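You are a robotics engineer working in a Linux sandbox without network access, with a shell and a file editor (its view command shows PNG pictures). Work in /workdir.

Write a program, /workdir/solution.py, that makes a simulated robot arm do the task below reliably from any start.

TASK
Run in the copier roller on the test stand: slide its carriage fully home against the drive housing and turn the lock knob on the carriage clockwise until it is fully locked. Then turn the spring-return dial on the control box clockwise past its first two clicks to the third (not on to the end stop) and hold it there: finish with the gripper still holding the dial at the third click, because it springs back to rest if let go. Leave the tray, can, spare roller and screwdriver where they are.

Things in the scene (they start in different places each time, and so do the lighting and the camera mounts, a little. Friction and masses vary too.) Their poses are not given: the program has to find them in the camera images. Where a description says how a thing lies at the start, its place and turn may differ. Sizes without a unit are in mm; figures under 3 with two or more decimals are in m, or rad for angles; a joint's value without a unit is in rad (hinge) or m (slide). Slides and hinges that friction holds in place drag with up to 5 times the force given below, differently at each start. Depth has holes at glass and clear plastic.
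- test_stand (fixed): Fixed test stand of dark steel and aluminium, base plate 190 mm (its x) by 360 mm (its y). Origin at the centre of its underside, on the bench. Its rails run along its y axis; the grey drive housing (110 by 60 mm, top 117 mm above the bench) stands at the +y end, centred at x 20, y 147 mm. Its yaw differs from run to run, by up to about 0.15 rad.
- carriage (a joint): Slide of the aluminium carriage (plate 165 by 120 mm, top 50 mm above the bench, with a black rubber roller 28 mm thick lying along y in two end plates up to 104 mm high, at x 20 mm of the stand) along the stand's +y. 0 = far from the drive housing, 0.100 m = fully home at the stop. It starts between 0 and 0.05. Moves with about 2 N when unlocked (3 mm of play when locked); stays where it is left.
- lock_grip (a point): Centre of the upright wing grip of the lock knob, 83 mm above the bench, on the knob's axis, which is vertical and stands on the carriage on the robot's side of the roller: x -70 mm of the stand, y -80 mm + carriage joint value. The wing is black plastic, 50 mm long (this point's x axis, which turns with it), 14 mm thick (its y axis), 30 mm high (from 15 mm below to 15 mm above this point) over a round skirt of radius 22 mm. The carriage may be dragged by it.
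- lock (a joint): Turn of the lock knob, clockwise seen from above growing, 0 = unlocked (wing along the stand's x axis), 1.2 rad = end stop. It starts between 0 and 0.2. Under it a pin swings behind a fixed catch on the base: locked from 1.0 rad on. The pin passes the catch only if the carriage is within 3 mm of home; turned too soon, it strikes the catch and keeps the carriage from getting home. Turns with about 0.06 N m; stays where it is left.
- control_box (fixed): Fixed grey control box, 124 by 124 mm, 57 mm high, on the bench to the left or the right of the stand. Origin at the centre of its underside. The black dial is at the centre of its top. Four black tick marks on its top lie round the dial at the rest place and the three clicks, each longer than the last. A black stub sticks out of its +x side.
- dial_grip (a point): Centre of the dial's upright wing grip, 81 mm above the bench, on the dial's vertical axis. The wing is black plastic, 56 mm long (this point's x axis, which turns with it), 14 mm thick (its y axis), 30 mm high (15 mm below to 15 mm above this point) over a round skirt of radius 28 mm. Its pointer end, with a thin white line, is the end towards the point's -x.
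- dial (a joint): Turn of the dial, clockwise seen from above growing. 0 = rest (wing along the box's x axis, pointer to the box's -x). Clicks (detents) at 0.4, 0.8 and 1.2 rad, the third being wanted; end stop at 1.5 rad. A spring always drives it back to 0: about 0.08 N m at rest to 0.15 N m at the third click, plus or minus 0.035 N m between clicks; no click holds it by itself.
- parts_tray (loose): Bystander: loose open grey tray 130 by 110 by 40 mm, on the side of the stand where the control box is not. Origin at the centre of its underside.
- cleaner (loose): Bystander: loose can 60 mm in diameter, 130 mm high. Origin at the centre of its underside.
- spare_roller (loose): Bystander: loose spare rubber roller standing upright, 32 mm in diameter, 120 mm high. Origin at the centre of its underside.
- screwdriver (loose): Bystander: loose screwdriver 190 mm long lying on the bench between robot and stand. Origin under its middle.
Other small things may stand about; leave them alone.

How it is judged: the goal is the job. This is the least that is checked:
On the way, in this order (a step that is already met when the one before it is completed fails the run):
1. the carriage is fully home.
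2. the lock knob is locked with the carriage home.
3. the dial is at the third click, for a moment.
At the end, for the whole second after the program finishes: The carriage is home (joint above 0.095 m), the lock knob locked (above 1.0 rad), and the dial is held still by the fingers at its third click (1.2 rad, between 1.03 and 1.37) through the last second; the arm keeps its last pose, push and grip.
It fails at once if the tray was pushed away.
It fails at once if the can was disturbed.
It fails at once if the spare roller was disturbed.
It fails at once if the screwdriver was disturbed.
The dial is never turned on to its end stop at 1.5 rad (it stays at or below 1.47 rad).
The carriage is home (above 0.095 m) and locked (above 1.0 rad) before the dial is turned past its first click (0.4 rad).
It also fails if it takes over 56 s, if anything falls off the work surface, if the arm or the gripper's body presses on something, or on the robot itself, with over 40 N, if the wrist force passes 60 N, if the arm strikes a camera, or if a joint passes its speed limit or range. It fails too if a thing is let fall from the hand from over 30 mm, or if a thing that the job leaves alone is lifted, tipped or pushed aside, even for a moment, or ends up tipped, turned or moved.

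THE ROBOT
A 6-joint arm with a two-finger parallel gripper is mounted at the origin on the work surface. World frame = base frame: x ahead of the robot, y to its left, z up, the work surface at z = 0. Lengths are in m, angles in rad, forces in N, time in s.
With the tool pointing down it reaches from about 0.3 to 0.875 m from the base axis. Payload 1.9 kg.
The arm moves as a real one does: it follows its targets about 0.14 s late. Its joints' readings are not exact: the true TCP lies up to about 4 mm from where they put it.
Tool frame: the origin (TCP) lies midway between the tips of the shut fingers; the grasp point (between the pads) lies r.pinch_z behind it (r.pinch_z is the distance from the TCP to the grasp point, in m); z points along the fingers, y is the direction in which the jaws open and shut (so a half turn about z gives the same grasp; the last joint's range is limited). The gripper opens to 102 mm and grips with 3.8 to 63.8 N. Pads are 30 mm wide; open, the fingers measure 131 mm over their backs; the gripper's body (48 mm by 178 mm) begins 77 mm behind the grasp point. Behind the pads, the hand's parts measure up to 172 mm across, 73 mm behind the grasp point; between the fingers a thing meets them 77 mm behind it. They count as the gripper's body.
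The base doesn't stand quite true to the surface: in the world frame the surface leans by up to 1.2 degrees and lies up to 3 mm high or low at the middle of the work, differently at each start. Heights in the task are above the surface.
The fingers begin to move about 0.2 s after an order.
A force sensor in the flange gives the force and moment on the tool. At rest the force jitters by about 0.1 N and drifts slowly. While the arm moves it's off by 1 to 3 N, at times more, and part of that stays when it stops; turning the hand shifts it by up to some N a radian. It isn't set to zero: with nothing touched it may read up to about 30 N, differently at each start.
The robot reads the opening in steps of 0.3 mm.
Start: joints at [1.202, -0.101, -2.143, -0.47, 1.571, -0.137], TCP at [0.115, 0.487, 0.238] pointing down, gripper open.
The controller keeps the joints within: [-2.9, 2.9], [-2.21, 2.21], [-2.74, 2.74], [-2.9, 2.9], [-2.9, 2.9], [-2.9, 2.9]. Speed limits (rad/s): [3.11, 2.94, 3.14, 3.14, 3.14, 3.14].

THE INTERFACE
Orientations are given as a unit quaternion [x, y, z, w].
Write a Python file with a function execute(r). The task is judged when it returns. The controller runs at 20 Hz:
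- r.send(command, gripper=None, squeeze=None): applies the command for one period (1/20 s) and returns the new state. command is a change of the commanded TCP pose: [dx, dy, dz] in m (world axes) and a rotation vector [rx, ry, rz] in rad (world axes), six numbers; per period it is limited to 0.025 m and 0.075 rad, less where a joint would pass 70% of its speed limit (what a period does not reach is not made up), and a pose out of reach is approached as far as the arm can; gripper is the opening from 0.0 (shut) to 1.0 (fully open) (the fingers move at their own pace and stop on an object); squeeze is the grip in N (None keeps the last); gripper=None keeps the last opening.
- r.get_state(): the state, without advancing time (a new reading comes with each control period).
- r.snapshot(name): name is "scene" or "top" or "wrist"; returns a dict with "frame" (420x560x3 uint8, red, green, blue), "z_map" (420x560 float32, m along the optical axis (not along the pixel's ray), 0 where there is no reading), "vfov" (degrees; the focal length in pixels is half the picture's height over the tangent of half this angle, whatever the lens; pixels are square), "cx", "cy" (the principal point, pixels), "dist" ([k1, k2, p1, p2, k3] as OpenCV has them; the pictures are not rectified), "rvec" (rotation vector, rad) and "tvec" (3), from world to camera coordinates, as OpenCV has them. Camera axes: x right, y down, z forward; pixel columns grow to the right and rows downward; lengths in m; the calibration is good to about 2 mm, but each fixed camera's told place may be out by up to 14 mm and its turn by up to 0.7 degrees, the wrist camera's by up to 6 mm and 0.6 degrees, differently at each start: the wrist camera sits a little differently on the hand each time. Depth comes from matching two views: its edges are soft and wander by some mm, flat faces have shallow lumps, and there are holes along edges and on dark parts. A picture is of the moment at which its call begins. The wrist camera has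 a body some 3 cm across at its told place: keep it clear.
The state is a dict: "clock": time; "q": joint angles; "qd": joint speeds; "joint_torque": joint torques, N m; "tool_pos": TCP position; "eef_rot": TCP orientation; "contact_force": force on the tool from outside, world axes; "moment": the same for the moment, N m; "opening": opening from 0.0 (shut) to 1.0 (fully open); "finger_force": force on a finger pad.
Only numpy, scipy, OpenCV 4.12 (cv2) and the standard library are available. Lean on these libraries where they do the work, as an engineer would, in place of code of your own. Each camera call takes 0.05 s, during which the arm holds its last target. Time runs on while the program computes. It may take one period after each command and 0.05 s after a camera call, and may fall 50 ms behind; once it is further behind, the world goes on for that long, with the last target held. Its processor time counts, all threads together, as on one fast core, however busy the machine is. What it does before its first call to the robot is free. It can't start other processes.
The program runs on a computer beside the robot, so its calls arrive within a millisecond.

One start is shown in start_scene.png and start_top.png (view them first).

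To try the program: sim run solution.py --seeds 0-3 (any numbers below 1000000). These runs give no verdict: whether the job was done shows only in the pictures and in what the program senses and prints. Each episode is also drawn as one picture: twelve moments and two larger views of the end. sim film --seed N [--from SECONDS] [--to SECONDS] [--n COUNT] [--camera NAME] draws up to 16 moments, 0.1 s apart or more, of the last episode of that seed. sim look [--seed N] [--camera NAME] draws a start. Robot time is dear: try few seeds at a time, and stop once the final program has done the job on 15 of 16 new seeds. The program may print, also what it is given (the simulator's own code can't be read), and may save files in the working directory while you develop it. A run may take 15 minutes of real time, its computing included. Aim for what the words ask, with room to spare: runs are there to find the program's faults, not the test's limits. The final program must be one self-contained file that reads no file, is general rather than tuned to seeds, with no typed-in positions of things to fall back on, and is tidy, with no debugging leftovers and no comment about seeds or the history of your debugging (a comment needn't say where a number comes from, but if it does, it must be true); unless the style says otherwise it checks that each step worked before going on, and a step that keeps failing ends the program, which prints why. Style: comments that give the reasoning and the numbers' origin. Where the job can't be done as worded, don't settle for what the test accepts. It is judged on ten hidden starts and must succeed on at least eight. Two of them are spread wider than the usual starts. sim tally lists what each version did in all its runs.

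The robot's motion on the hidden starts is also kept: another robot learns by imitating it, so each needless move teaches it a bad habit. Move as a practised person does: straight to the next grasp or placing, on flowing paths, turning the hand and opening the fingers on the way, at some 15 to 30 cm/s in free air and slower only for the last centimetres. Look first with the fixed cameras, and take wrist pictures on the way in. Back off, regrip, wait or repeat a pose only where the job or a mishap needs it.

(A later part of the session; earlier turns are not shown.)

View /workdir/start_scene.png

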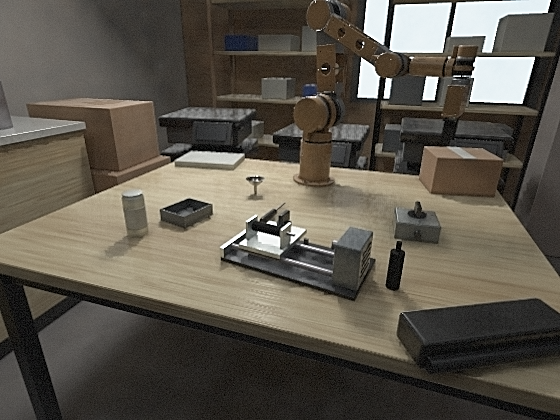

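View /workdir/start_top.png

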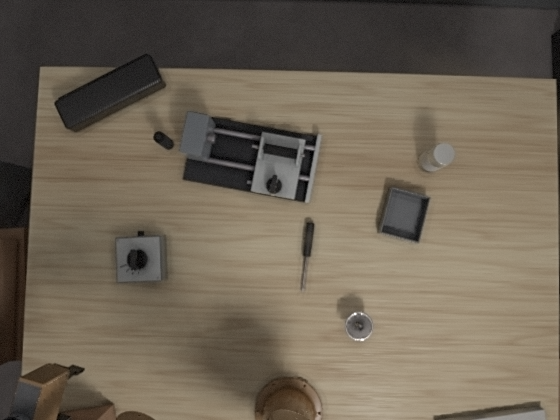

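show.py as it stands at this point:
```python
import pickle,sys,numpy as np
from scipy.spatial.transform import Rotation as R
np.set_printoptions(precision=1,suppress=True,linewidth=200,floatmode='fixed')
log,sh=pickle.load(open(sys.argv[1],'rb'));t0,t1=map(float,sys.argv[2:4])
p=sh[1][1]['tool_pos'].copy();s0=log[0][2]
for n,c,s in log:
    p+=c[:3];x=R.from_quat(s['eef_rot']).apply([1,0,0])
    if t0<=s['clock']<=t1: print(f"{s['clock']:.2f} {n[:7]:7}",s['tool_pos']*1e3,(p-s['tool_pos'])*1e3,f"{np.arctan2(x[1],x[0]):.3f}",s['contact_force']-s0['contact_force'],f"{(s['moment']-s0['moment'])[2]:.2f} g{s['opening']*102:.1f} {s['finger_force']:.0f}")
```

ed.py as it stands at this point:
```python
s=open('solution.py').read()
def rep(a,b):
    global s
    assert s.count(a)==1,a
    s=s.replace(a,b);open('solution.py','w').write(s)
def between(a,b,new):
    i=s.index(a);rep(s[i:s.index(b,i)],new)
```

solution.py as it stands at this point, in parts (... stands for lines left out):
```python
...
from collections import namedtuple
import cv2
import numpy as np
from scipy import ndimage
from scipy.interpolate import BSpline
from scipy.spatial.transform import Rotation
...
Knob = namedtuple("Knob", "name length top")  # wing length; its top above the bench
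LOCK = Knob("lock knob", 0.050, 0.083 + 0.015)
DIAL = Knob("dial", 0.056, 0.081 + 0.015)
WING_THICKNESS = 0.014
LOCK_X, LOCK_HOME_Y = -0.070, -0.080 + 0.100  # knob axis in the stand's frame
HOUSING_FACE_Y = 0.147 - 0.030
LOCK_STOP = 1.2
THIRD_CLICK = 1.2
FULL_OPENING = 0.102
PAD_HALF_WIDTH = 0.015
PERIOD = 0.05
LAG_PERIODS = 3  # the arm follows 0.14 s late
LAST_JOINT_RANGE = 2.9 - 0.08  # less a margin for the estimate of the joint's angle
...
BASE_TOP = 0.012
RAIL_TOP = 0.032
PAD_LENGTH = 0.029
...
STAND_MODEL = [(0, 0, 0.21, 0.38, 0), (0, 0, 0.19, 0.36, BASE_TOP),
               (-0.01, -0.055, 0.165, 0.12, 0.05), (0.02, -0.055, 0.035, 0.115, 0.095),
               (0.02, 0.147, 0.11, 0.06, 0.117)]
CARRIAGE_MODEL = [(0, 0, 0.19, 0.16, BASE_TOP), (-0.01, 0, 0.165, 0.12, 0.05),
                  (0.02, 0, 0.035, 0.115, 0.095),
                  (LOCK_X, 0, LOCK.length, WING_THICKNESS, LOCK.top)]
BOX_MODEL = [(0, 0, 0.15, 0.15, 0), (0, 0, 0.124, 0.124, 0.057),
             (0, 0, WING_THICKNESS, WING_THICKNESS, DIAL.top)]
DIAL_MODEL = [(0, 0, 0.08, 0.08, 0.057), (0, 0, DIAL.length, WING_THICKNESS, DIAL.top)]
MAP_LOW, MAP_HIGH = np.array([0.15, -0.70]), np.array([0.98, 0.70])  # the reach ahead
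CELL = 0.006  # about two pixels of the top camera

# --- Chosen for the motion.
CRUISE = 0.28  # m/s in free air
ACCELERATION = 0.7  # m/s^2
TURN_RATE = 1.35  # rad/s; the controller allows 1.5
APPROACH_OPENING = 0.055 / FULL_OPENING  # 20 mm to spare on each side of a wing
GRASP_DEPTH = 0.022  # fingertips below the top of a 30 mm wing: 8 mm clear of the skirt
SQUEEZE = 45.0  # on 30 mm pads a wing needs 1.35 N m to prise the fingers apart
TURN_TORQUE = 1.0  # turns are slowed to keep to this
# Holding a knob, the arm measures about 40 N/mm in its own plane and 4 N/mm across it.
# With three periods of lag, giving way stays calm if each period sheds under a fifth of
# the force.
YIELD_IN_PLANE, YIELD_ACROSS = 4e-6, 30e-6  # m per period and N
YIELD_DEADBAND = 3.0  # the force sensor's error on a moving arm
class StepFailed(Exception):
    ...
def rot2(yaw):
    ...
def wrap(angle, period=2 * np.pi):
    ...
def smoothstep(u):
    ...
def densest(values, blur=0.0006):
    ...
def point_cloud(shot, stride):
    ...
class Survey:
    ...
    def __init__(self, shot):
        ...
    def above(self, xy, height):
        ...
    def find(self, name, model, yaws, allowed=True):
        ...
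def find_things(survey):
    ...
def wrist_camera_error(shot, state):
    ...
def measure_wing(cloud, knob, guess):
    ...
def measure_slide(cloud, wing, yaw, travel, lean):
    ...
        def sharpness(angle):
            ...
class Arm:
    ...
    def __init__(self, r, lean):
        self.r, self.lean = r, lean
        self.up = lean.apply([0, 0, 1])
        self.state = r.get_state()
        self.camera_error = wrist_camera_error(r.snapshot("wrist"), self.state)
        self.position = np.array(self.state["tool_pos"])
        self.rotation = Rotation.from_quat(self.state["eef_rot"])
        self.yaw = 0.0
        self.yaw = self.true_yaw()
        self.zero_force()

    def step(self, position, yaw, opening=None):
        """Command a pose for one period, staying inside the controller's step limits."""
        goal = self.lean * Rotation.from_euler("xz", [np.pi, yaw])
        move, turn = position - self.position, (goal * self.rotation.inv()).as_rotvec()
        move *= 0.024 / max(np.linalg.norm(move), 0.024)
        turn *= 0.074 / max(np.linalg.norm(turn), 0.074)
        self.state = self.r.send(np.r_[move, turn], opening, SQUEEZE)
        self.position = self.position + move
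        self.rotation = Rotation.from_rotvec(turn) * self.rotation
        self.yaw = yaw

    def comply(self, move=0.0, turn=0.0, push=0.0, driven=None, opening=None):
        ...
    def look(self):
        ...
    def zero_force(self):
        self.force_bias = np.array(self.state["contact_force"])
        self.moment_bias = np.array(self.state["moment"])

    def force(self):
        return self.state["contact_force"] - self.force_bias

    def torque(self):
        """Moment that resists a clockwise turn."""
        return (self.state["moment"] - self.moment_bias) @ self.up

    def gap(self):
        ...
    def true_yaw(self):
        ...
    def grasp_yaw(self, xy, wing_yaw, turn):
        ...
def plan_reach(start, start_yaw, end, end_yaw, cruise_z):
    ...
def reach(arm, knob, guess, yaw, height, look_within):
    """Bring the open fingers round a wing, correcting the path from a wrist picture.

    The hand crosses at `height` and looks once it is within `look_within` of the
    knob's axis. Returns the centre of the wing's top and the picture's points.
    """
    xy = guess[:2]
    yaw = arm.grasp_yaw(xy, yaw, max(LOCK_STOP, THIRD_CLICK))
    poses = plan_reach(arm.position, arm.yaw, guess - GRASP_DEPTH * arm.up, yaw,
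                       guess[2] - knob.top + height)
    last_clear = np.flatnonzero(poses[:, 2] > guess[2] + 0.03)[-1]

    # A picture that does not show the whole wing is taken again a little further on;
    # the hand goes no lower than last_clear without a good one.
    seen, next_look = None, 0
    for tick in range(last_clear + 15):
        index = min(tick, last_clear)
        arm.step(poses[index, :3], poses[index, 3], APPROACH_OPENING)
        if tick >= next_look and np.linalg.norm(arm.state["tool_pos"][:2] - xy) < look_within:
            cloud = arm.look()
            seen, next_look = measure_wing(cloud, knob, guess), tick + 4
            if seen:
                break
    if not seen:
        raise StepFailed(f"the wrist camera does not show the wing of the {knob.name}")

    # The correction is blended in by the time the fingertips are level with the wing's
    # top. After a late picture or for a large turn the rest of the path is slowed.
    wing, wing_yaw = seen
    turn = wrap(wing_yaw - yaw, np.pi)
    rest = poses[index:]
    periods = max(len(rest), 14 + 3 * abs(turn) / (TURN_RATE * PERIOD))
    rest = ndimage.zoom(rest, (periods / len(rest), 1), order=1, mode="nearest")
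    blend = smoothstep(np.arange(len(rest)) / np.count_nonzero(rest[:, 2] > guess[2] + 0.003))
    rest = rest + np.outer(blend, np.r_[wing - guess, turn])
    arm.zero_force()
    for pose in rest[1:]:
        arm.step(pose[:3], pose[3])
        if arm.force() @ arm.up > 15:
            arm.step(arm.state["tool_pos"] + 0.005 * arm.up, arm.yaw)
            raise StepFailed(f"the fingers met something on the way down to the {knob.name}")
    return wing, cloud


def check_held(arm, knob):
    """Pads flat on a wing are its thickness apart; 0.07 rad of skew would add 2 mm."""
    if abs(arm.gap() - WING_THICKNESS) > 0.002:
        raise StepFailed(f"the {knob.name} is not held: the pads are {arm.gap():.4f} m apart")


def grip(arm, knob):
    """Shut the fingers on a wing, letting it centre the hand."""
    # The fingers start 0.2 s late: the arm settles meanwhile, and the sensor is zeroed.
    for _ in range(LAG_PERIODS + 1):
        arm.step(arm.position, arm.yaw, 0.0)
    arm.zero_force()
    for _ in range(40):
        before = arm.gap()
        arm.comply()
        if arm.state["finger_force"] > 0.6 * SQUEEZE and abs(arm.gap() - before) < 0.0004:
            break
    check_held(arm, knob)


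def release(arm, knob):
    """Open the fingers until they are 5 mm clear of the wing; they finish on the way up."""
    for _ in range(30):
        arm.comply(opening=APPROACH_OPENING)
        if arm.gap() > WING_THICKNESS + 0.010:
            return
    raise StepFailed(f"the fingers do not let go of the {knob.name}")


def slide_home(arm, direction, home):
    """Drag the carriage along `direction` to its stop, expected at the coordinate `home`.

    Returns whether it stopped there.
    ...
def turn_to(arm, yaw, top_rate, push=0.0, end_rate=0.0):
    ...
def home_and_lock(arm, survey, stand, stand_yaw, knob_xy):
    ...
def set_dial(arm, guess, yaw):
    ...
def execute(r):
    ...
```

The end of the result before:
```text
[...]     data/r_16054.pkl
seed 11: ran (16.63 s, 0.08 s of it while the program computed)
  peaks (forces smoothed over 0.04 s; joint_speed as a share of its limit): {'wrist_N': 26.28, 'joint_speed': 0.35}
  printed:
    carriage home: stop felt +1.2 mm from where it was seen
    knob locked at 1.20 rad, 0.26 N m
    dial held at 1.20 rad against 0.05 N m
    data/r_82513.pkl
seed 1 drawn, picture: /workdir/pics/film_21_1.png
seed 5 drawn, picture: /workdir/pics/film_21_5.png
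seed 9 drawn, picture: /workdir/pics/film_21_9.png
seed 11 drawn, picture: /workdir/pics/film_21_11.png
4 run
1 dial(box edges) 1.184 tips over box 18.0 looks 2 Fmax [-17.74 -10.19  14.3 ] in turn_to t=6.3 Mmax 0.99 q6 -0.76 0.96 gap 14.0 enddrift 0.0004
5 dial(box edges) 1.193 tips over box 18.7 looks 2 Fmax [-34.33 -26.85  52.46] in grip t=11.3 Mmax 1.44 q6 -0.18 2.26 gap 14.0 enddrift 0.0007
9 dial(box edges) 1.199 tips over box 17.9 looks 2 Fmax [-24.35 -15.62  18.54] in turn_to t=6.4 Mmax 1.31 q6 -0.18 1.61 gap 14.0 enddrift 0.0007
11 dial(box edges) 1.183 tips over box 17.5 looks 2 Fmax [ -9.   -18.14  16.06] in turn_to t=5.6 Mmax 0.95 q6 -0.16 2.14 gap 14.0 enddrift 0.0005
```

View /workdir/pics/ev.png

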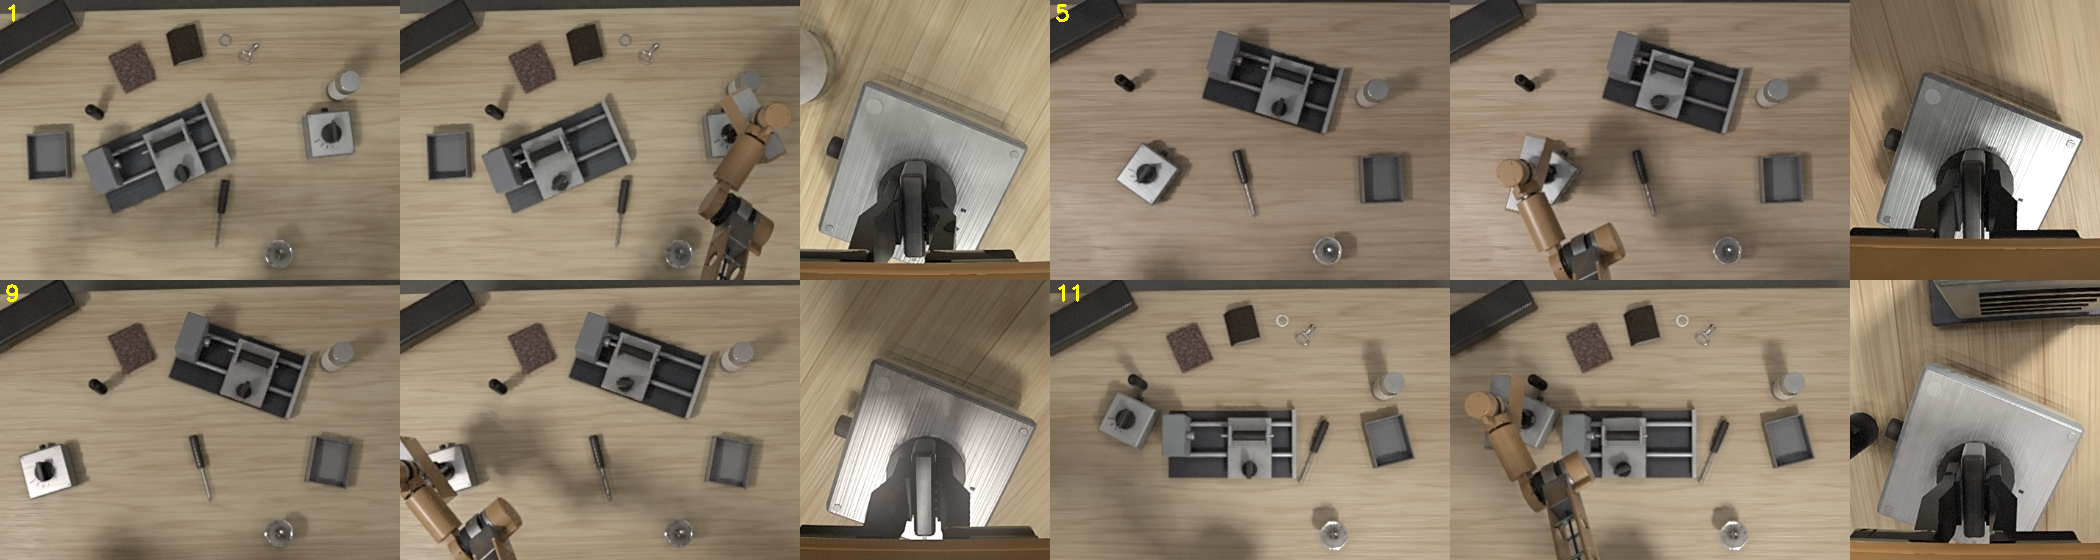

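```bash
cd /workdir; python3 show.py data/r_74360.pkl 4.4 8.5 | awk 'NR<12||NR%3==0||NR>58'; python3 show.py data/r_74360.pkl 11.0 12.2;python3 show.py data/r_74360.pkl 12.2 16 | awk 'NR%6==0'
python3 - <<'E'
from solution import *
import pickle
np.set_printoptions(precision=1,suppress=True)
for f in (12247,72343,74360,16054,82513):
    log,sh=pickle.load(open(f'data/r_{f}.pkl','rb'));print(f,wrist_camera_error(sh[1][2],sh[1][1])*1e3)
    for n,st,s in sh[1:4]:
        P=((point_cloud(s,1)-st['tool_pos'])@Rotation.from_quat(st['eef_rot']).as_matrix()).reshape(-1,3);P=P[(P[:,2]<-.008)&(P[:,2]>-.022)]
        print('   ',np.array([densest(P[P[:,1]<0,1])+densest(P[P[:,1]>0,1])])*500)
    print('  grip', [ (log[i][2]['contact_force']-log[i-4][2]['contact_force']) for i in range(len(log)-1) if log[i][0]=='grip' and log[i+1][0]!='grip'])
E
```

```text
4.43 grip    [628.9 -60.0  76.8] [-0.3  0.0 -1.4] -0.344 [ 2.3 -4.0  4.9] -0.87 g14.0 45
4.48 grip    [628.9 -60.0  76.8] [-0.3  0.0 -1.4] -0.344 [ 1.7 -4.0  4.8] -0.83 g14.0 45
4.53 slide_h [628.9 -60.0  76.8] [-0.1  0.9 -1.3] -0.344 [ 1.5 -4.1  5.0] -0.83 g14.0 45
4.58 slide_h [628.9 -60.0  76.7] [ 0.4  2.6 -1.2] -0.344 [ 1.0 -4.2  7.1] -0.82 g14.0 45
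4.63 slide_h [629.0 -60.0  76.7] [ 1.2  5.0 -1.2] -0.344 [-0.4 -6.4  9.6] -0.72 g14.0 45
4.68 slide_h [629.1 -59.6  76.7] [ 2.1  8.0 -1.1] -0.345 [-2.8 -7.9  9.8] -0.60 g14.0 45
4.73 slide_h [629.6 -58.0  76.8] [ 2.9 10.6 -1.1] -0.345 [-3.6 -7.2  9.0] -0.50 g14.0 45
4.78 slide_h [630.4 -55.3  76.8] [ 3.6 12.9 -1.0] -0.346 [-4.2 -8.5  9.4] -0.50 g14.0 45
4.83 slide_h [631.6 -51.8  76.9] [ 4.2 15.1 -0.9] -0.346 [-4.0 -8.1  8.5] -0.49 g14.0 45
4.88 slide_h [632.9 -47.4  76.9] [ 4.4 15.8 -0.9] -0.346 [-4.4 -7.4  7.7] -0.46 g14.0 45
4.93 slide_h [634.5 -42.3  77.1] [ 4.2 15.3 -0.9] -0.346 [-3.4 -7.8  7.8] -0.53 g14.0 45
4.98 slide_h [636.2 -37.1  77.2] [ 3.8 14.2 -0.9] -0.345 [-2.1 -8.2  7.2] -0.61 g14.0 45
5.13 slide_h [640.4 -23.7  77.4] [ 2.4  9.7 -0.9] -0.345 [ 1.3 -8.6  5.6] -0.78 g14.0 45
5.28 slide_h [643.0 -15.4  77.5] [ 0.9  5.1 -1.0] -0.344 [ 2.4 -8.9  4.5] -0.83 g14.0 45
5.43 slide_h [644.1 -12.0  77.6] [ 0.4  3.4 -1.0] -0.345 [ 2.7 -9.0  3.7] -0.80 g14.0 45
5.58 slide_h [644.6 -10.4  77.6] [ 0.4  3.5 -1.0] -0.345 [ 2.7 -9.2  3.5] -0.73 g14.0 45
5.73 slide_h [645.1  -8.7  77.6] [ 0.4  3.6 -1.0] -0.345 [ 2.6 -9.3  4.2] -0.72 g14.0 45
5.88 slide_h [645.7  -7.0  77.7] [ 0.4  3.6 -1.0] -0.345 [ 2.1 -9.1  4.4] -0.71 g14.0 45
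6.03 slide_h [645.8  -6.7  77.6] [ 0.8  5.0 -0.9] -0.346 [ -5.0 -14.9   9.4] -0.58 g14.0 45
6.18 turn_to [645.9  -6.6  77.6] [ 0.7  5.0 -0.7] -0.349 [ -9.7 -19.3  12.8] -0.47 g14.0 45
6.33 turn_to [645.9  -6.6  77.6] [ 0.5  4.1 -0.6] -0.379 [-10.1 -19.3  13.0] -0.48 g14.0 45
6.48 turn_to [645.8  -6.7  77.6] [ 0.3  3.3 -0.4] -0.446 [ -9.8 -18.4  14.1] -0.56 g14.0 45
6.63 turn_to [645.8  -6.8  77.6] [ 0.1  2.6 -0.3] -0.571 [ -8.6 -16.6  11.2] -0.63 g14.0 45
6.78 turn_to [645.7  -7.0  77.6] [ 0.1  2.2 -0.3] -0.730 [ -7.2 -15.8   8.6] -0.75 g14.0 45
6.93 turn_to [645.5  -7.1  77.6] [ 0.1  1.8 -0.2] -0.893 [ -5.2 -14.4   6.7] -0.87 g14.0 45
7.08 turn_to [645.4  -7.3  77.6] [ 0.1  1.4 -0.1] -1.058 [ -5.6 -14.8   6.6] -0.96 g14.0 45
7.23 turn_to [645.2  -7.3  77.7] [ 0.1  1.0 -0.1] -1.219 [ -5.2 -13.6   6.6] -1.05 g14.0 45
7.33 turn_to [645.1  -7.4  77.6] [ 0.1  0.8 -0.0] -1.312 [ -5.6 -12.9   6.5] -1.10 g14.0 45
7.38 turn_to [645.1  -7.4  77.7] [ 0.1  0.7 -0.0] -1.351 [ -4.1 -13.6   5.7] -1.16 g14.0 45
7.43 turn_to [645.0  -7.4  77.6] [0.1 0.6 0.0] -1.386 [ -4.6 -12.8   6.0] -1.14 g14.0 45
7.48 turn_to [645.0  -7.4  77.7] [ 0.1  0.5 -0.0] -1.415 [ -3.7 -12.0   5.5] -1.15 g14.0 45
7.53 turn_to [645.0  -7.4  77.7] [0.1 0.4 0.0] -1.438 [ -3.8 -11.8   5.0] -1.17 g14.0 45
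7.58 home_an [645.0  -7.5  77.7] [0.1 0.4 0.0] -1.454 [ -3.4 -12.4   4.2] -1.20 g14.0 45
7.63 home_an [645.0  -7.5  77.7] [0.1 0.3 0.0] -1.465 [ -3.1 -11.8   3.8] -1.19 g14.0 45
7.68 home_an [644.9  -7.5  77.7] [0.1 0.2 0.0] -1.474 [ -3.1 -11.7   3.3] -1.18 g14.0 45
7.73 home_an [644.9  -7.5  77.7] [0.1 0.2 0.0] -1.482 [ -2.4 -11.4   3.0] -1.19 g14.0 45
7.78 home_an [644.9  -7.5  77.6] [0.1 0.1 0.1] -1.490 [ -2.0 -11.5   2.9] -1.21 g14.0 45
7.83 home_an [644.9  -7.5  77.7] [0.0 0.0 0.0] -1.498 [ -2.0 -11.0   2.3] -1.20 g14.0 45
7.88 home_an [644.9  -7.5  77.7] [0.0 0.0 0.0] -1.505 [ -1.0 -11.0   2.3] -0.99 g14.0 45
7.93 release [644.9  -7.5  77.7] [ 0.0 -0.1  0.0] -1.511 [ -1.2 -11.1   1.8] -0.76 g14.0 45
7.98 release [644.9  -7.5  77.7] [-0.0 -0.3  0.0] -1.512 [ -0.9 -10.7   1.6] -0.76 g14.0 45
8.03 release [644.9  -7.5  77.7] [-0.1 -0.5  0.0] -1.509 [ -0.2 -10.3   1.3] -1.13 g14.0 45
8.08 release [644.9  -7.5  77.7] [-0.1 -0.6  0.0] -1.507 [  0.4 -10.3   0.9] -1.22 g14.0 45
8.13 release [645.0  -7.1  77.8] [-0.2 -1.1 -0.1] -1.506 [ 3.7 -7.2  0.1] -1.40 g20.3 0
8.18 release [645.0  -7.1  77.9] [-0.3 -1.1 -0.2] -1.505 [ 3.7 -8.0  0.1] -1.41 g32.3 0
8.23 reach   [645.1  -7.2  78.1] [-0.3 -1.0  1.1] -1.505 [ 3.7 -7.6 -0.2] -1.41 g45.6 0
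8.28 reach   [644.9  -7.3  78.3] [-0.2 -0.9  3.9] -1.505 [ 3.6 -7.6 -0.4] -1.41 g51.6 0
8.33 reach   [644.5  -7.4  78.9] [ 0.2 -0.8  8.1] -1.505 [ 4.0 -7.3 -0.2] -1.40 g54.0 0
8.38 reach   [643.9  -7.4  80.5] [ 0.8 -0.7 13.0] -1.505 [ 4.3 -7.9 -1.8] -1.44 g54.6 0
8.43 reach   [643.3  -7.4  83.8] [ 1.2 -0.6 18.0] -1.505 [ 4.4 -7.7 -1.2] -1.42 g55.0 0
8.48 reach   [643.3  -7.3  89.3] [ 1.0 -0.2 22.3] -1.505 [ 4.3 -7.6 -1.1] -1.42 g55.0 0
11.03 grip    [459.6 296.6  81.3] [-0.3 -0.3 -1.8] -0.624 [ 5.4 -4.6  0.6] -0.93 g55.0 0
11.08 grip    [459.6 296.7  80.9] [-0.3 -0.4 -1.4] -0.624 [ 6.2 -4.6  0.3] -0.95 g55.0 0
11.13 grip    [459.7 296.7  80.8] [-0.4 -0.5 -1.3] -0.624 [ 6.0 -4.7  0.2] -0.93 g55.0 0
11.18 grip    [459.8 296.9  81.0] [-0.5 -0.6 -1.5] -0.624 [ 6.2 -4.8 -0.1] -0.94 g48.6 0
11.23 grip    [459.8 296.9  81.0] [-0.5 -0.6 -1.5] -0.624 [ 6.1 -4.9  0.1] -0.95 g36.3 0
11.28 grip    [459.8 296.9  81.0] [-0.5 -0.6 -1.5] -0.624 [ 5.9 -4.8  0.0] -0.95 g22.3 0
11.33 grip    [459.5 296.0  80.7] [-0.2  0.3 -1.2] -0.624 [-34.3 -26.8  52.5] -0.70 g14.0 45
11.38 grip    [459.3 296.0  80.9] [-0.1  0.2 -1.2] -0.624 [-18.2 -22.1  30.1] -0.75 g14.0 45
11.43 turn_to [459.2 295.9  80.9] [-0.1  0.0 -1.1] -0.624 [-14.8 -20.6  25.5] -0.77 g14.0 45
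11.48 turn_to [459.2 295.9  80.9] [-0.1 -0.1 -1.0] -0.625 [-14.4 -20.1  25.2] -0.65 g14.0 45
11.53 turn_to [459.2 295.9  80.9] [-0.1 -0.3 -0.9] -0.631 [-11.5 -19.0  22.5] -0.48 g14.0 45
11.58 turn_to [459.2 295.9  80.9] [-0.1 -0.4 -0.8] -0.641 [ -7.8 -16.9  17.6] -0.33 g14.0 45
11.63 turn_to [459.1 295.8  81.0] [-0.1 -0.5 -0.8] -0.653 [ -5.4 -15.2  15.0] -0.19 g14.0 45
11.68 turn_to [459.1 295.8  81.0] [-0.0 -0.6 -0.8] -0.668 [ -3.7 -15.5  12.9] -0.12 g14.0 45
11.73 turn_to [459.1 295.8  81.0] [ 0.1 -0.8 -0.8] -0.683 [ -2.7 -14.7  10.7] -0.04 g14.0 45
11.78 turn_to [459.1 295.7  81.0] [ 0.1 -0.8 -0.7] -0.700 [ -3.0 -13.5   8.8] 0.01 g14.0 45
11.83 turn_to [459.0 295.7  81.0] [ 0.1 -0.9 -0.7] -0.717 [ -1.9 -11.8   8.0] 0.01 g14.0 45
11.88 turn_to [459.0 295.6  81.0] [ 0.1 -1.0 -0.7] -0.734 [ -0.9 -11.9   7.1] 0.01 g14.0 45
11.93 turn_to [459.0 295.6  81.0] [ 0.2 -1.0 -0.7] -0.751 [ -0.1 -11.1   5.9] -0.01 g14.0 45
11.98 turn_to [459.0 295.6  81.0] [ 0.2 -1.0 -0.7] -0.769 [  0.0 -10.3   5.8] -0.01 g14.0 45
12.03 turn_to [458.9 295.6  81.0] [ 0.2 -1.1 -0.7] -0.786 [  0.3 -10.5   5.6] -0.04 g14.0 45
12.08 turn_to [458.9 295.5  81.0] [ 0.2 -1.1 -0.7] -0.804 [ 0.6 -9.6  4.4] -0.06 g14.0 45
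12.13 turn_to [458.9 295.5  81.0] [ 0.3 -1.2 -0.7] -0.821 [  1.3 -10.0   4.8] -0.08 g14.0 45
12.18 turn_to [458.9 295.5  81.0] [ 0.3 -1.2 -0.6] -0.839 [  0.7 -10.1   4.7] -0.08 g14.0 45
12.48 turn_to [458.8 295.4  81.0] [ 0.4 -1.3 -0.6] -0.943 [ 0.4 -8.7  3.6] -0.19 g14.0 45
12.78 turn_to [458.6 295.2  81.0] [ 0.6 -1.4 -0.5] -1.048 [-0.6 -9.1  4.5] -0.18 g14.0 45
13.08 turn_to [458.4 295.2  81.0] [ 0.7 -1.5 -0.4] -1.153 [-0.3 -8.7  3.3] -0.24 g14.0 45
13.38 turn_to [458.3 295.1  81.0] [ 0.8 -1.6 -0.4] -1.258 [-1.4 -9.1  3.0] -0.32 g14.0 45
13.68 turn_to [458.1 295.0  81.0] [ 0.8 -1.7 -0.4] -1.363 [-1.7 -9.2  3.0] -0.39 g14.0 45
13.98 turn_to [457.9 295.0  81.0] [ 0.9 -1.8 -0.3] -1.468 [-1.8 -8.7  3.3] -0.38 g14.0 45
14.28 turn_to [457.7 295.0  81.1] [ 1.0 -1.8 -0.3] -1.573 [-1.6 -8.3  1.4] -0.38 g14.0 45
14.58 turn_to [457.6 295.0  81.0] [ 1.0 -1.8 -0.3] -1.678 [-2.6 -8.0  2.0] -0.42 g14.0 45
14.88 turn_to [457.4 295.0  81.1] [ 1.0 -1.9 -0.2] -1.782 [-2.8 -7.5  2.1] -0.47 g14.0 45
15.18 set_dia [457.3 295.0  81.1] [ 0.9 -1.7 -0.3] -1.820 [-1.2 -3.1 -3.2] -1.25 g14.0 45
15.48 end     [457.3 295.0  81.1] [ 0.9 -1.7 -0.3] -1.822 [-1.1 -2.7 -3.6] -1.32 g14.0 45
15.78 end     [457.3 295.0  81.1] [ 0.9 -1.7 -0.3] -1.822 [-1.2 -3.0 -3.5] -1.32 g14.0 45
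12247 [ 0.2  0.7 -3. ]
    [0.7]
    [0.8]
    [0.8]
  grip [array([-3. , -4.4,  5.2]), array([-11.8,   8.4,  16.4])]
72343 [-3.1 -3.8 -0.3]
    [-3.8]
    [-3.2]
    [-3.3]
  grip [array([-2.5, -2.7,  4.8]), array([ 2.1, -1.3, -0.2])]
74360 [4.3 2.4 1.8]
    [2.4]
    [2.4]
    [2.2]
  grip [array([-4. , -0.2,  4.4]), array([-24.4, -17.4,  30.2])]
16054 [-0.1  3.1 -1.9]
    [3.1]
    [3.1]
    [3.2]
  grip [array([-2.5,  0.1,  3.4]), array([0. , 0.9, 1.3])]
82513 [-5.   2.4  2. ]
    [2.4]
    [2.2]
    [2.3]
  grip [array([-2.5, -0.5,  4.6]), array([ 5. ,  5.4, -3.4])]
```

```bash
cd /workdir; python3 - <<'E'
from ed import *
rep("SQUEEZE = 45.0","TOUCH = 8.0  # squeeze while shutting: a pad that arrives first does not knock the wing\nSQUEEZE = 45.0")
rep("opening, SQUEEZE)","opening, self.squeeze)")
rep('''        self.yaw = self.true_yaw()
        self.zero_force()
''','''        self.yaw = self.true_yaw()
        self.squeeze = TOUCH
        self.torque_drift = 0.0
        self.zero_force()
''')
rep('''        self.moment_bias = np.array(self.state["moment"])
''','''        self.moment_bias = np.array(self.state["moment"])
        self.bias_yaw = self.true_yaw()

    def learn_drift(self):
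        """After a move in free air: how the torque reading shifts per radian of yaw."""
        turned = self.true_yaw() - self.bias_yaw
        # The added term keeps a small turn, which tells little, from changing much.
        self.torque_drift += self.torque() * turned / (turned ** 2 + 0.3 ** 2)
''')
rep('''        return (self.state["moment"] - self.moment_bias) @ self.up
''','''        drift = self.torque_drift * (self.true_yaw() - self.bias_yaw)
        return (self.state["moment"] - self.moment_bias) @ self.up - drift
''')
rep("    arm.zero_force()\n    for pose","    arm.learn_drift()\n    arm.zero_force()\n    for pose")
between("def grip(","def release",'''def grip(arm, knob):
    """Shut the fingers lightly on a wing, centre the hand on it, then squeeze."""
    # The fingers start 0.2 s late: the arm settles meanwhile, and the sensor is zeroed.
    arm.squeeze = TOUCH
    for _ in range(LAG_PERIODS + 1):
        arm.step(arm.position, arm.yaw, 0.0)
    arm.zero_force()
    jaws = arm.rotation.apply([0, 1, 0])
    for _ in range(60):
        # If one pad alone touches, the hand is off centre by half the gap that is left.
        side_force, off_centre = arm.force() @ jaws, (arm.gap() - WING_THICKNESS) / 2
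        one_sided = abs(side_force) > TOUCH
        if not one_sided and off_centre < 0.001:
            arm.squeeze = SQUEEZE
        shift = np.sign(side_force) * np.clip(off_centre, 0, 0.005) / 5 if one_sided else 0.0
        arm.comply(move=shift * jaws)
        if arm.squeeze == SQUEEZE and arm.state["finger_force"] > SQUEEZE / 2:
            return check_held(arm, knob)
    raise StepFailed(f"the fingers do not settle on the {knob.name}")


''')
E
cat solution.py tail.py > dbg.py; sim run dbg.py --seeds 5 | tee a.log; python3 ev.py a.log; python3 show.py data/r_74360.pkl 0 20 | grep -A4 grip
sed 's/^    wing, wing_yaw = seen/    wing, wing_yaw = seen; wing=wing+[.0025,.0015,0]; wing_yaw+=.04/' dbg.py > stress.py;  sim run stress.py --seeds 5 | tee a.log; python3 ev.py a.log; python3 show.py data/r_74360.pkl 0 20 | grep -A4 grip
```

```text
seed 5: ran (18.13 s, 0.08 s of it while the program computed)
  peaks (forces smoothed over 0.04 s; joint_speed as a share of its limit): {'wrist_N': 26.05, 'joint_speed': 0.35}
  printed:
    carriage home: stop felt +0.7 mm from where it was seen
    knob locked at 1.20 rad, 0.16 N m
    dial held at 1.20 rad against 0.36 N m
    data/r_74360.pkl
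seed 5 drawn, picture: /workdir/pics/film_22_5.png
1 run
5 dial(box edges) 1.201 tips over box 18.0 looks 2 Fmax [-10.19 -19.48  13.19] in turn_to t=6.3 Mmax 1.44 q6 -0.18 2.26 gap 14.0 enddrift 0.0010
4.08 grip    [628.7 -59.6  77.6] [-0.1 -0.4 -2.2] -0.344 [ 6.0 -3.7  0.3] -0.73 g55.0 0
4.13 grip    [628.7 -59.6  76.9] [-0.1 -0.4 -1.5] -0.344 [ 5.3 -3.5  0.0] -0.72 g55.0 0
4.18 grip    [628.8 -59.6  76.6] [-0.2 -0.4 -1.2] -0.343 [ 5.8 -3.7  0.4] -0.71 g55.0 0
4.23 grip    [628.9 -59.7  76.7] [-0.3 -0.3 -1.3] -0.344 [ 5.3 -3.9  0.4] -0.71 g55.0 0
4.28 grip    [629.0 -59.6  76.7] [-0.4 -0.3 -1.3] -0.344 [ 5.7 -3.7  0.5] -0.70 g48.6 0
4.33 grip    [629.0 -59.6  76.8] [-0.4 -0.3 -1.4] -0.343 [ 5.3 -3.6  0.3] -0.71 g36.3 0
4.38 grip    [629.0 -59.7  76.8] [-0.4 -0.3 -1.4] -0.344 [ 5.4 -3.9  0.5] -0.73 g22.3 0
4.43 grip    [628.9 -60.0  76.8] [-0.4  0.1 -1.4] -0.343 [ 4.9 -4.1  2.8] -0.83 g14.0 8
4.48 grip    [628.9 -60.1  76.8] [-0.3  0.1 -1.4] -0.344 [ 3.3 -4.2  3.5] -0.81 g14.0 45
4.53 slide_h [628.9 -60.0  76.7] [-0.1  0.9 -1.3] -0.344 [ 2.2 -4.2  4.5] -0.81 g14.0 45
4.58 slide_h [628.9 -60.1  76.7] [ 0.4  2.6 -1.2] -0.344 [ 1.4 -4.3  6.4] -0.80 g14.0 45
4.63 slide_h [629.0 -60.0  76.7] [ 1.2  5.1 -1.2] -0.344 [ 0.2 -6.7  9.1] -0.70 g14.0 45
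4.68 slide_h [629.1 -59.6  76.7] [ 2.1  8.0 -1.1] -0.345 [-2.4 -8.0  9.4] -0.58 g14.0 45
--
10.98 grip    [459.7 296.5  82.2] [-0.4 -0.3 -2.8] -0.625 [ 5.7 -4.3  0.4] -0.92 g55.0 0
11.03 grip    [459.6 296.6  81.2] [-0.3 -0.3 -1.8] -0.624 [ 5.4 -4.6  0.6] -0.93 g55.0 0
11.08 grip    [459.6 296.7  80.8] [-0.3 -0.4 -1.4] -0.624 [ 6.2 -4.6  0.3] -0.95 g55.0 0
11.13 grip    [459.7 296.7  80.8] [-0.4 -0.5 -1.3] -0.624 [ 5.9 -4.7  0.2] -0.93 g55.0 0
11.18 grip    [459.8 296.8  80.9] [-0.5 -0.6 -1.5] -0.624 [ 6.2 -4.8 -0.1] -0.94 g48.6 0
11.23 grip    [459.8 296.9  80.9] [-0.5 -0.6 -1.5] -0.624 [ 6.1 -4.9  0.1] -0.95 g36.3 0
11.28 grip    [459.8 296.9  81.0] [-0.5 -0.6 -1.5] -0.624 [ 5.9 -4.8  0.0] -0.95 g22.3 0
11.33 grip    [459.7 296.3  80.6] [-0.4 -0.0 -1.2] -0.624 [ -6.1 -14.7  11.9] -0.80 g15.3 8
11.38 grip    [459.3 295.7  80.2] [-0.1  0.3 -0.8] -0.624 [ -3.8 -14.9  12.4] -0.77 g14.0 8
11.43 grip    [459.3 295.7  80.3] [-0.1  0.2 -0.7] -0.624 [ -3.3 -14.9  12.7] -0.79 g14.0 8
11.48 grip    [459.3 295.7  80.2] [-0.1  0.1 -0.7] -0.624 [ -3.0 -14.6  12.7] -0.80 g14.0 8
11.53 grip    [459.4 295.7  80.3] [-0.1 -0.0 -0.7] -0.624 [ -2.8 -14.6  13.0] -0.82 g14.0 8
11.58 grip    [459.3 295.7  80.2] [-0.1 -0.2 -0.6] -0.623 [ -2.6 -14.4  12.0] -0.82 g14.0 8
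11.63 grip    [459.3 295.7  80.3] [-0.0 -0.3 -0.6] -0.623 [ -0.6 -12.9  10.1] -0.83 g14.0 8
11.68 grip    [459.3 295.7  80.3] [ 0.0 -0.4 -0.6] -0.623 [  0.9 -12.5   8.0] -0.84 g14.0 8
11.73 grip    [459.3 295.6  80.3] [ 0.1 -0.5 -0.6] -0.623 [  1.8 -11.0   6.8] -0.85 g14.0 8
11.78 grip    [459.3 295.6  80.3] [ 0.1 -0.5 -0.5] -0.623 [  1.6 -10.5   6.0] -0.84 g14.0 45
11.83 turn_to [459.3 295.6  80.3] [ 0.1 -0.6 -0.5] -0.623 [ 2.5 -9.3  4.7] -0.84 g14.0 45
11.88 turn_to [459.3 295.6  80.3] [ 0.1 -0.6 -0.5] -0.624 [ 2.9 -9.3  4.4] -0.71 g14.0 45
11.93 turn_to [459.3 295.6  80.3] [ 0.1 -0.7 -0.5] -0.630 [ 3.1 -9.0  3.9] -0.52 g14.0 45
11.98 turn_to [459.3 295.6  80.3] [ 0.1 -0.7 -0.5] -0.640 [ 3.1 -8.7  4.1] -0.36 g14.0 45
seed 5: ran (18.13 s, 0.08 s of it while the program computed)
  peaks (forces smoothed over 0.04 s; joint_speed as a share of its limit): {'wrist_N': 27.42, 'joint_speed': 0.35}
  printed:
    carriage home: stop felt +0.8 mm from where it was seen
    knob locked at 1.20 rad, 0.19 N m
    dial held at 1.20 rad against 0.36 N m
    data/r_74360.pkl
seed 5 drawn, picture: /workdir/pics/film_23_5.png
1 run
5 dial(box edges) 1.160 tips over box 17.8 looks 2 Fmax [-16.91 -14.54  15.78] in turn_to t=7.2 Mmax 1.72 q6 -0.18 2.23 gap 14.0 enddrift 0.0007
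4.08 grip    [631.3 -58.1  77.7] [-0.2 -0.3 -2.3] -0.304 [ 6.0 -3.5  0.3] -0.70 g55.0 0
4.13 grip    [631.3 -58.1  77.0] [-0.2 -0.4 -1.6] -0.304 [ 5.3 -3.4  0.1] -0.69 g55.0 0
4.18 grip    [631.3 -58.1  76.7] [-0.3 -0.3 -1.3] -0.303 [ 5.8 -3.5  0.4] -0.68 g55.0 0
4.23 grip    [631.5 -58.2  76.7] [-0.4 -0.3 -1.3] -0.304 [ 5.3 -3.7  0.4] -0.68 g55.0 0
4.28 grip    [631.5 -58.2  76.8] [-0.4 -0.3 -1.4] -0.304 [ 5.7 -3.6  0.5] -0.67 g48.6 0
4.33 grip    [631.6 -58.2  76.8] [-0.5 -0.3 -1.4] -0.304 [ 5.2 -3.5  0.3] -0.68 g36.3 0
4.38 grip    [631.6 -58.2  76.9] [-0.5 -0.3 -1.4] -0.304 [ 5.3 -3.7  0.5] -0.70 g22.3 0
4.43 grip    [631.4 -59.1  76.8] [-0.3  0.6 -1.4] -0.304 [ 5.1 -6.7  0.9] -0.85 g14.3 8
4.48 grip    [631.4 -59.0  76.8] [-0.3  0.6 -1.4] -0.304 [ 4.6 -6.3  2.6] -0.82 g14.0 45
4.53 slide_h [631.4 -59.0  76.8] [-0.1  1.4 -1.4] -0.304 [ 3.6 -6.5  3.8] -0.82 g14.0 45
4.58 slide_h [631.4 -59.1  76.7] [ 0.5  3.1 -1.3] -0.304 [ 3.3 -6.5  5.2] -0.81 g14.0 45
4.63 slide_h [631.5 -59.0  76.7] [ 1.2  5.5 -1.2] -0.305 [ 2.1 -8.9  7.8] -0.69 g14.0 45
4.68 slide_h [631.7 -58.2  76.8] [ 2.0  8.1 -1.2] -0.305 [ 0.3 -8.5  7.4] -0.58 g14.0 45
--
10.93 grip    [461.1 298.6  82.1] [-0.5 -0.3 -2.8] -0.590 [ 5.4 -4.6  0.3] -0.90 g55.0 0
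10.98 grip    [461.0 298.7  81.2] [-0.4 -0.4 -1.9] -0.590 [ 5.7 -4.3  0.4] -0.90 g55.0 0
11.03 grip    [461.0 298.7  80.8] [-0.4 -0.4 -1.5] -0.590 [ 5.4 -4.5  0.5] -0.90 g55.0 0
11.08 grip    [461.1 298.8  80.7] [-0.4 -0.5 -1.4] -0.590 [ 6.1 -4.5  0.5] -0.92 g55.0 0
11.13 grip    [461.1 298.9  80.8] [-0.5 -0.6 -1.5] -0.590 [ 5.9 -4.6  0.3] -0.91 g48.6 0
11.18 grip    [461.2 298.9  80.8] [-0.6 -0.6 -1.5] -0.590 [ 6.0 -4.7 -0.0] -0.91 g36.3 0
11.23 grip    [461.2 299.0  80.9] [-0.6 -0.6 -1.6] -0.590 [ 5.6 -4.6  0.4] -0.92 g22.3 1
11.28 grip    [460.9 297.9  80.3] [-0.3  0.4 -1.0] -0.590 [ -6.6 -15.5  13.4] -1.11 g20.0 8
11.33 grip    [460.7 297.6  80.1] [-0.4  0.1 -0.7] -0.590 [ -5.0 -16.6  13.5] -1.11 g19.0 8
11.38 grip    [460.7 297.5  80.0] [-0.6 -0.4 -0.7] -0.590 [ -4.8 -16.2  15.0] -1.10 g19.0 8
11.43 grip    [460.5 297.3  80.0] [-0.8 -0.8 -0.6] -0.590 [ -4.7 -16.9  14.9] -1.10 g18.7 8
11.48 grip    [460.3 297.0  80.0] [-0.8 -1.0 -0.6] -0.590 [ -4.4 -16.7  14.7] -1.10 g17.7 8
11.53 grip    [460.0 296.5  80.0] [-0.6 -1.0 -0.5] -0.590 [ -4.6 -16.6  14.6] -1.09 g16.7 8
11.58 grip    [459.6 296.0  80.0] [-0.4 -0.9 -0.5] -0.589 [ -5.1 -15.8  14.3] -1.11 g15.3 8
11.63 grip    [459.3 295.6  80.0] [-0.2 -0.8 -0.5] -0.589 [ -0.8 -11.0   9.5] -1.11 g14.7 8
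11.68 grip    [459.2 295.6  80.1] [-0.1 -0.8 -0.5] -0.589 [ 5.6 -7.2  1.1] -1.14 g14.7 8
11.73 grip    [459.2 295.5  80.2] [-0.1 -0.8 -0.5] -0.591 [ 7.3 -5.2 -0.8] -1.72 g14.0 45
11.78 turn_to [459.2 295.5  80.2] [-0.1 -0.8 -0.5] -0.591 [ 6.5 -4.9 -1.0] -1.69 g14.0 45
11.83 turn_to [459.2 295.5  80.1] [-0.1 -0.8 -0.5] -0.592 [ 6.5 -4.4 -0.7] -1.64 g14.0 45
11.88 turn_to [459.2 295.5  80.1] [-0.1 -0.7 -0.5] -0.598 [ 7.3 -4.5 -1.7] -1.42 g14.0 45
11.93 turn_to [459.2 295.5  80.1] [-0.0 -0.8 -0.5] -0.608 [ 8.2 -4.0 -3.1] -1.17 g14.0 45
```

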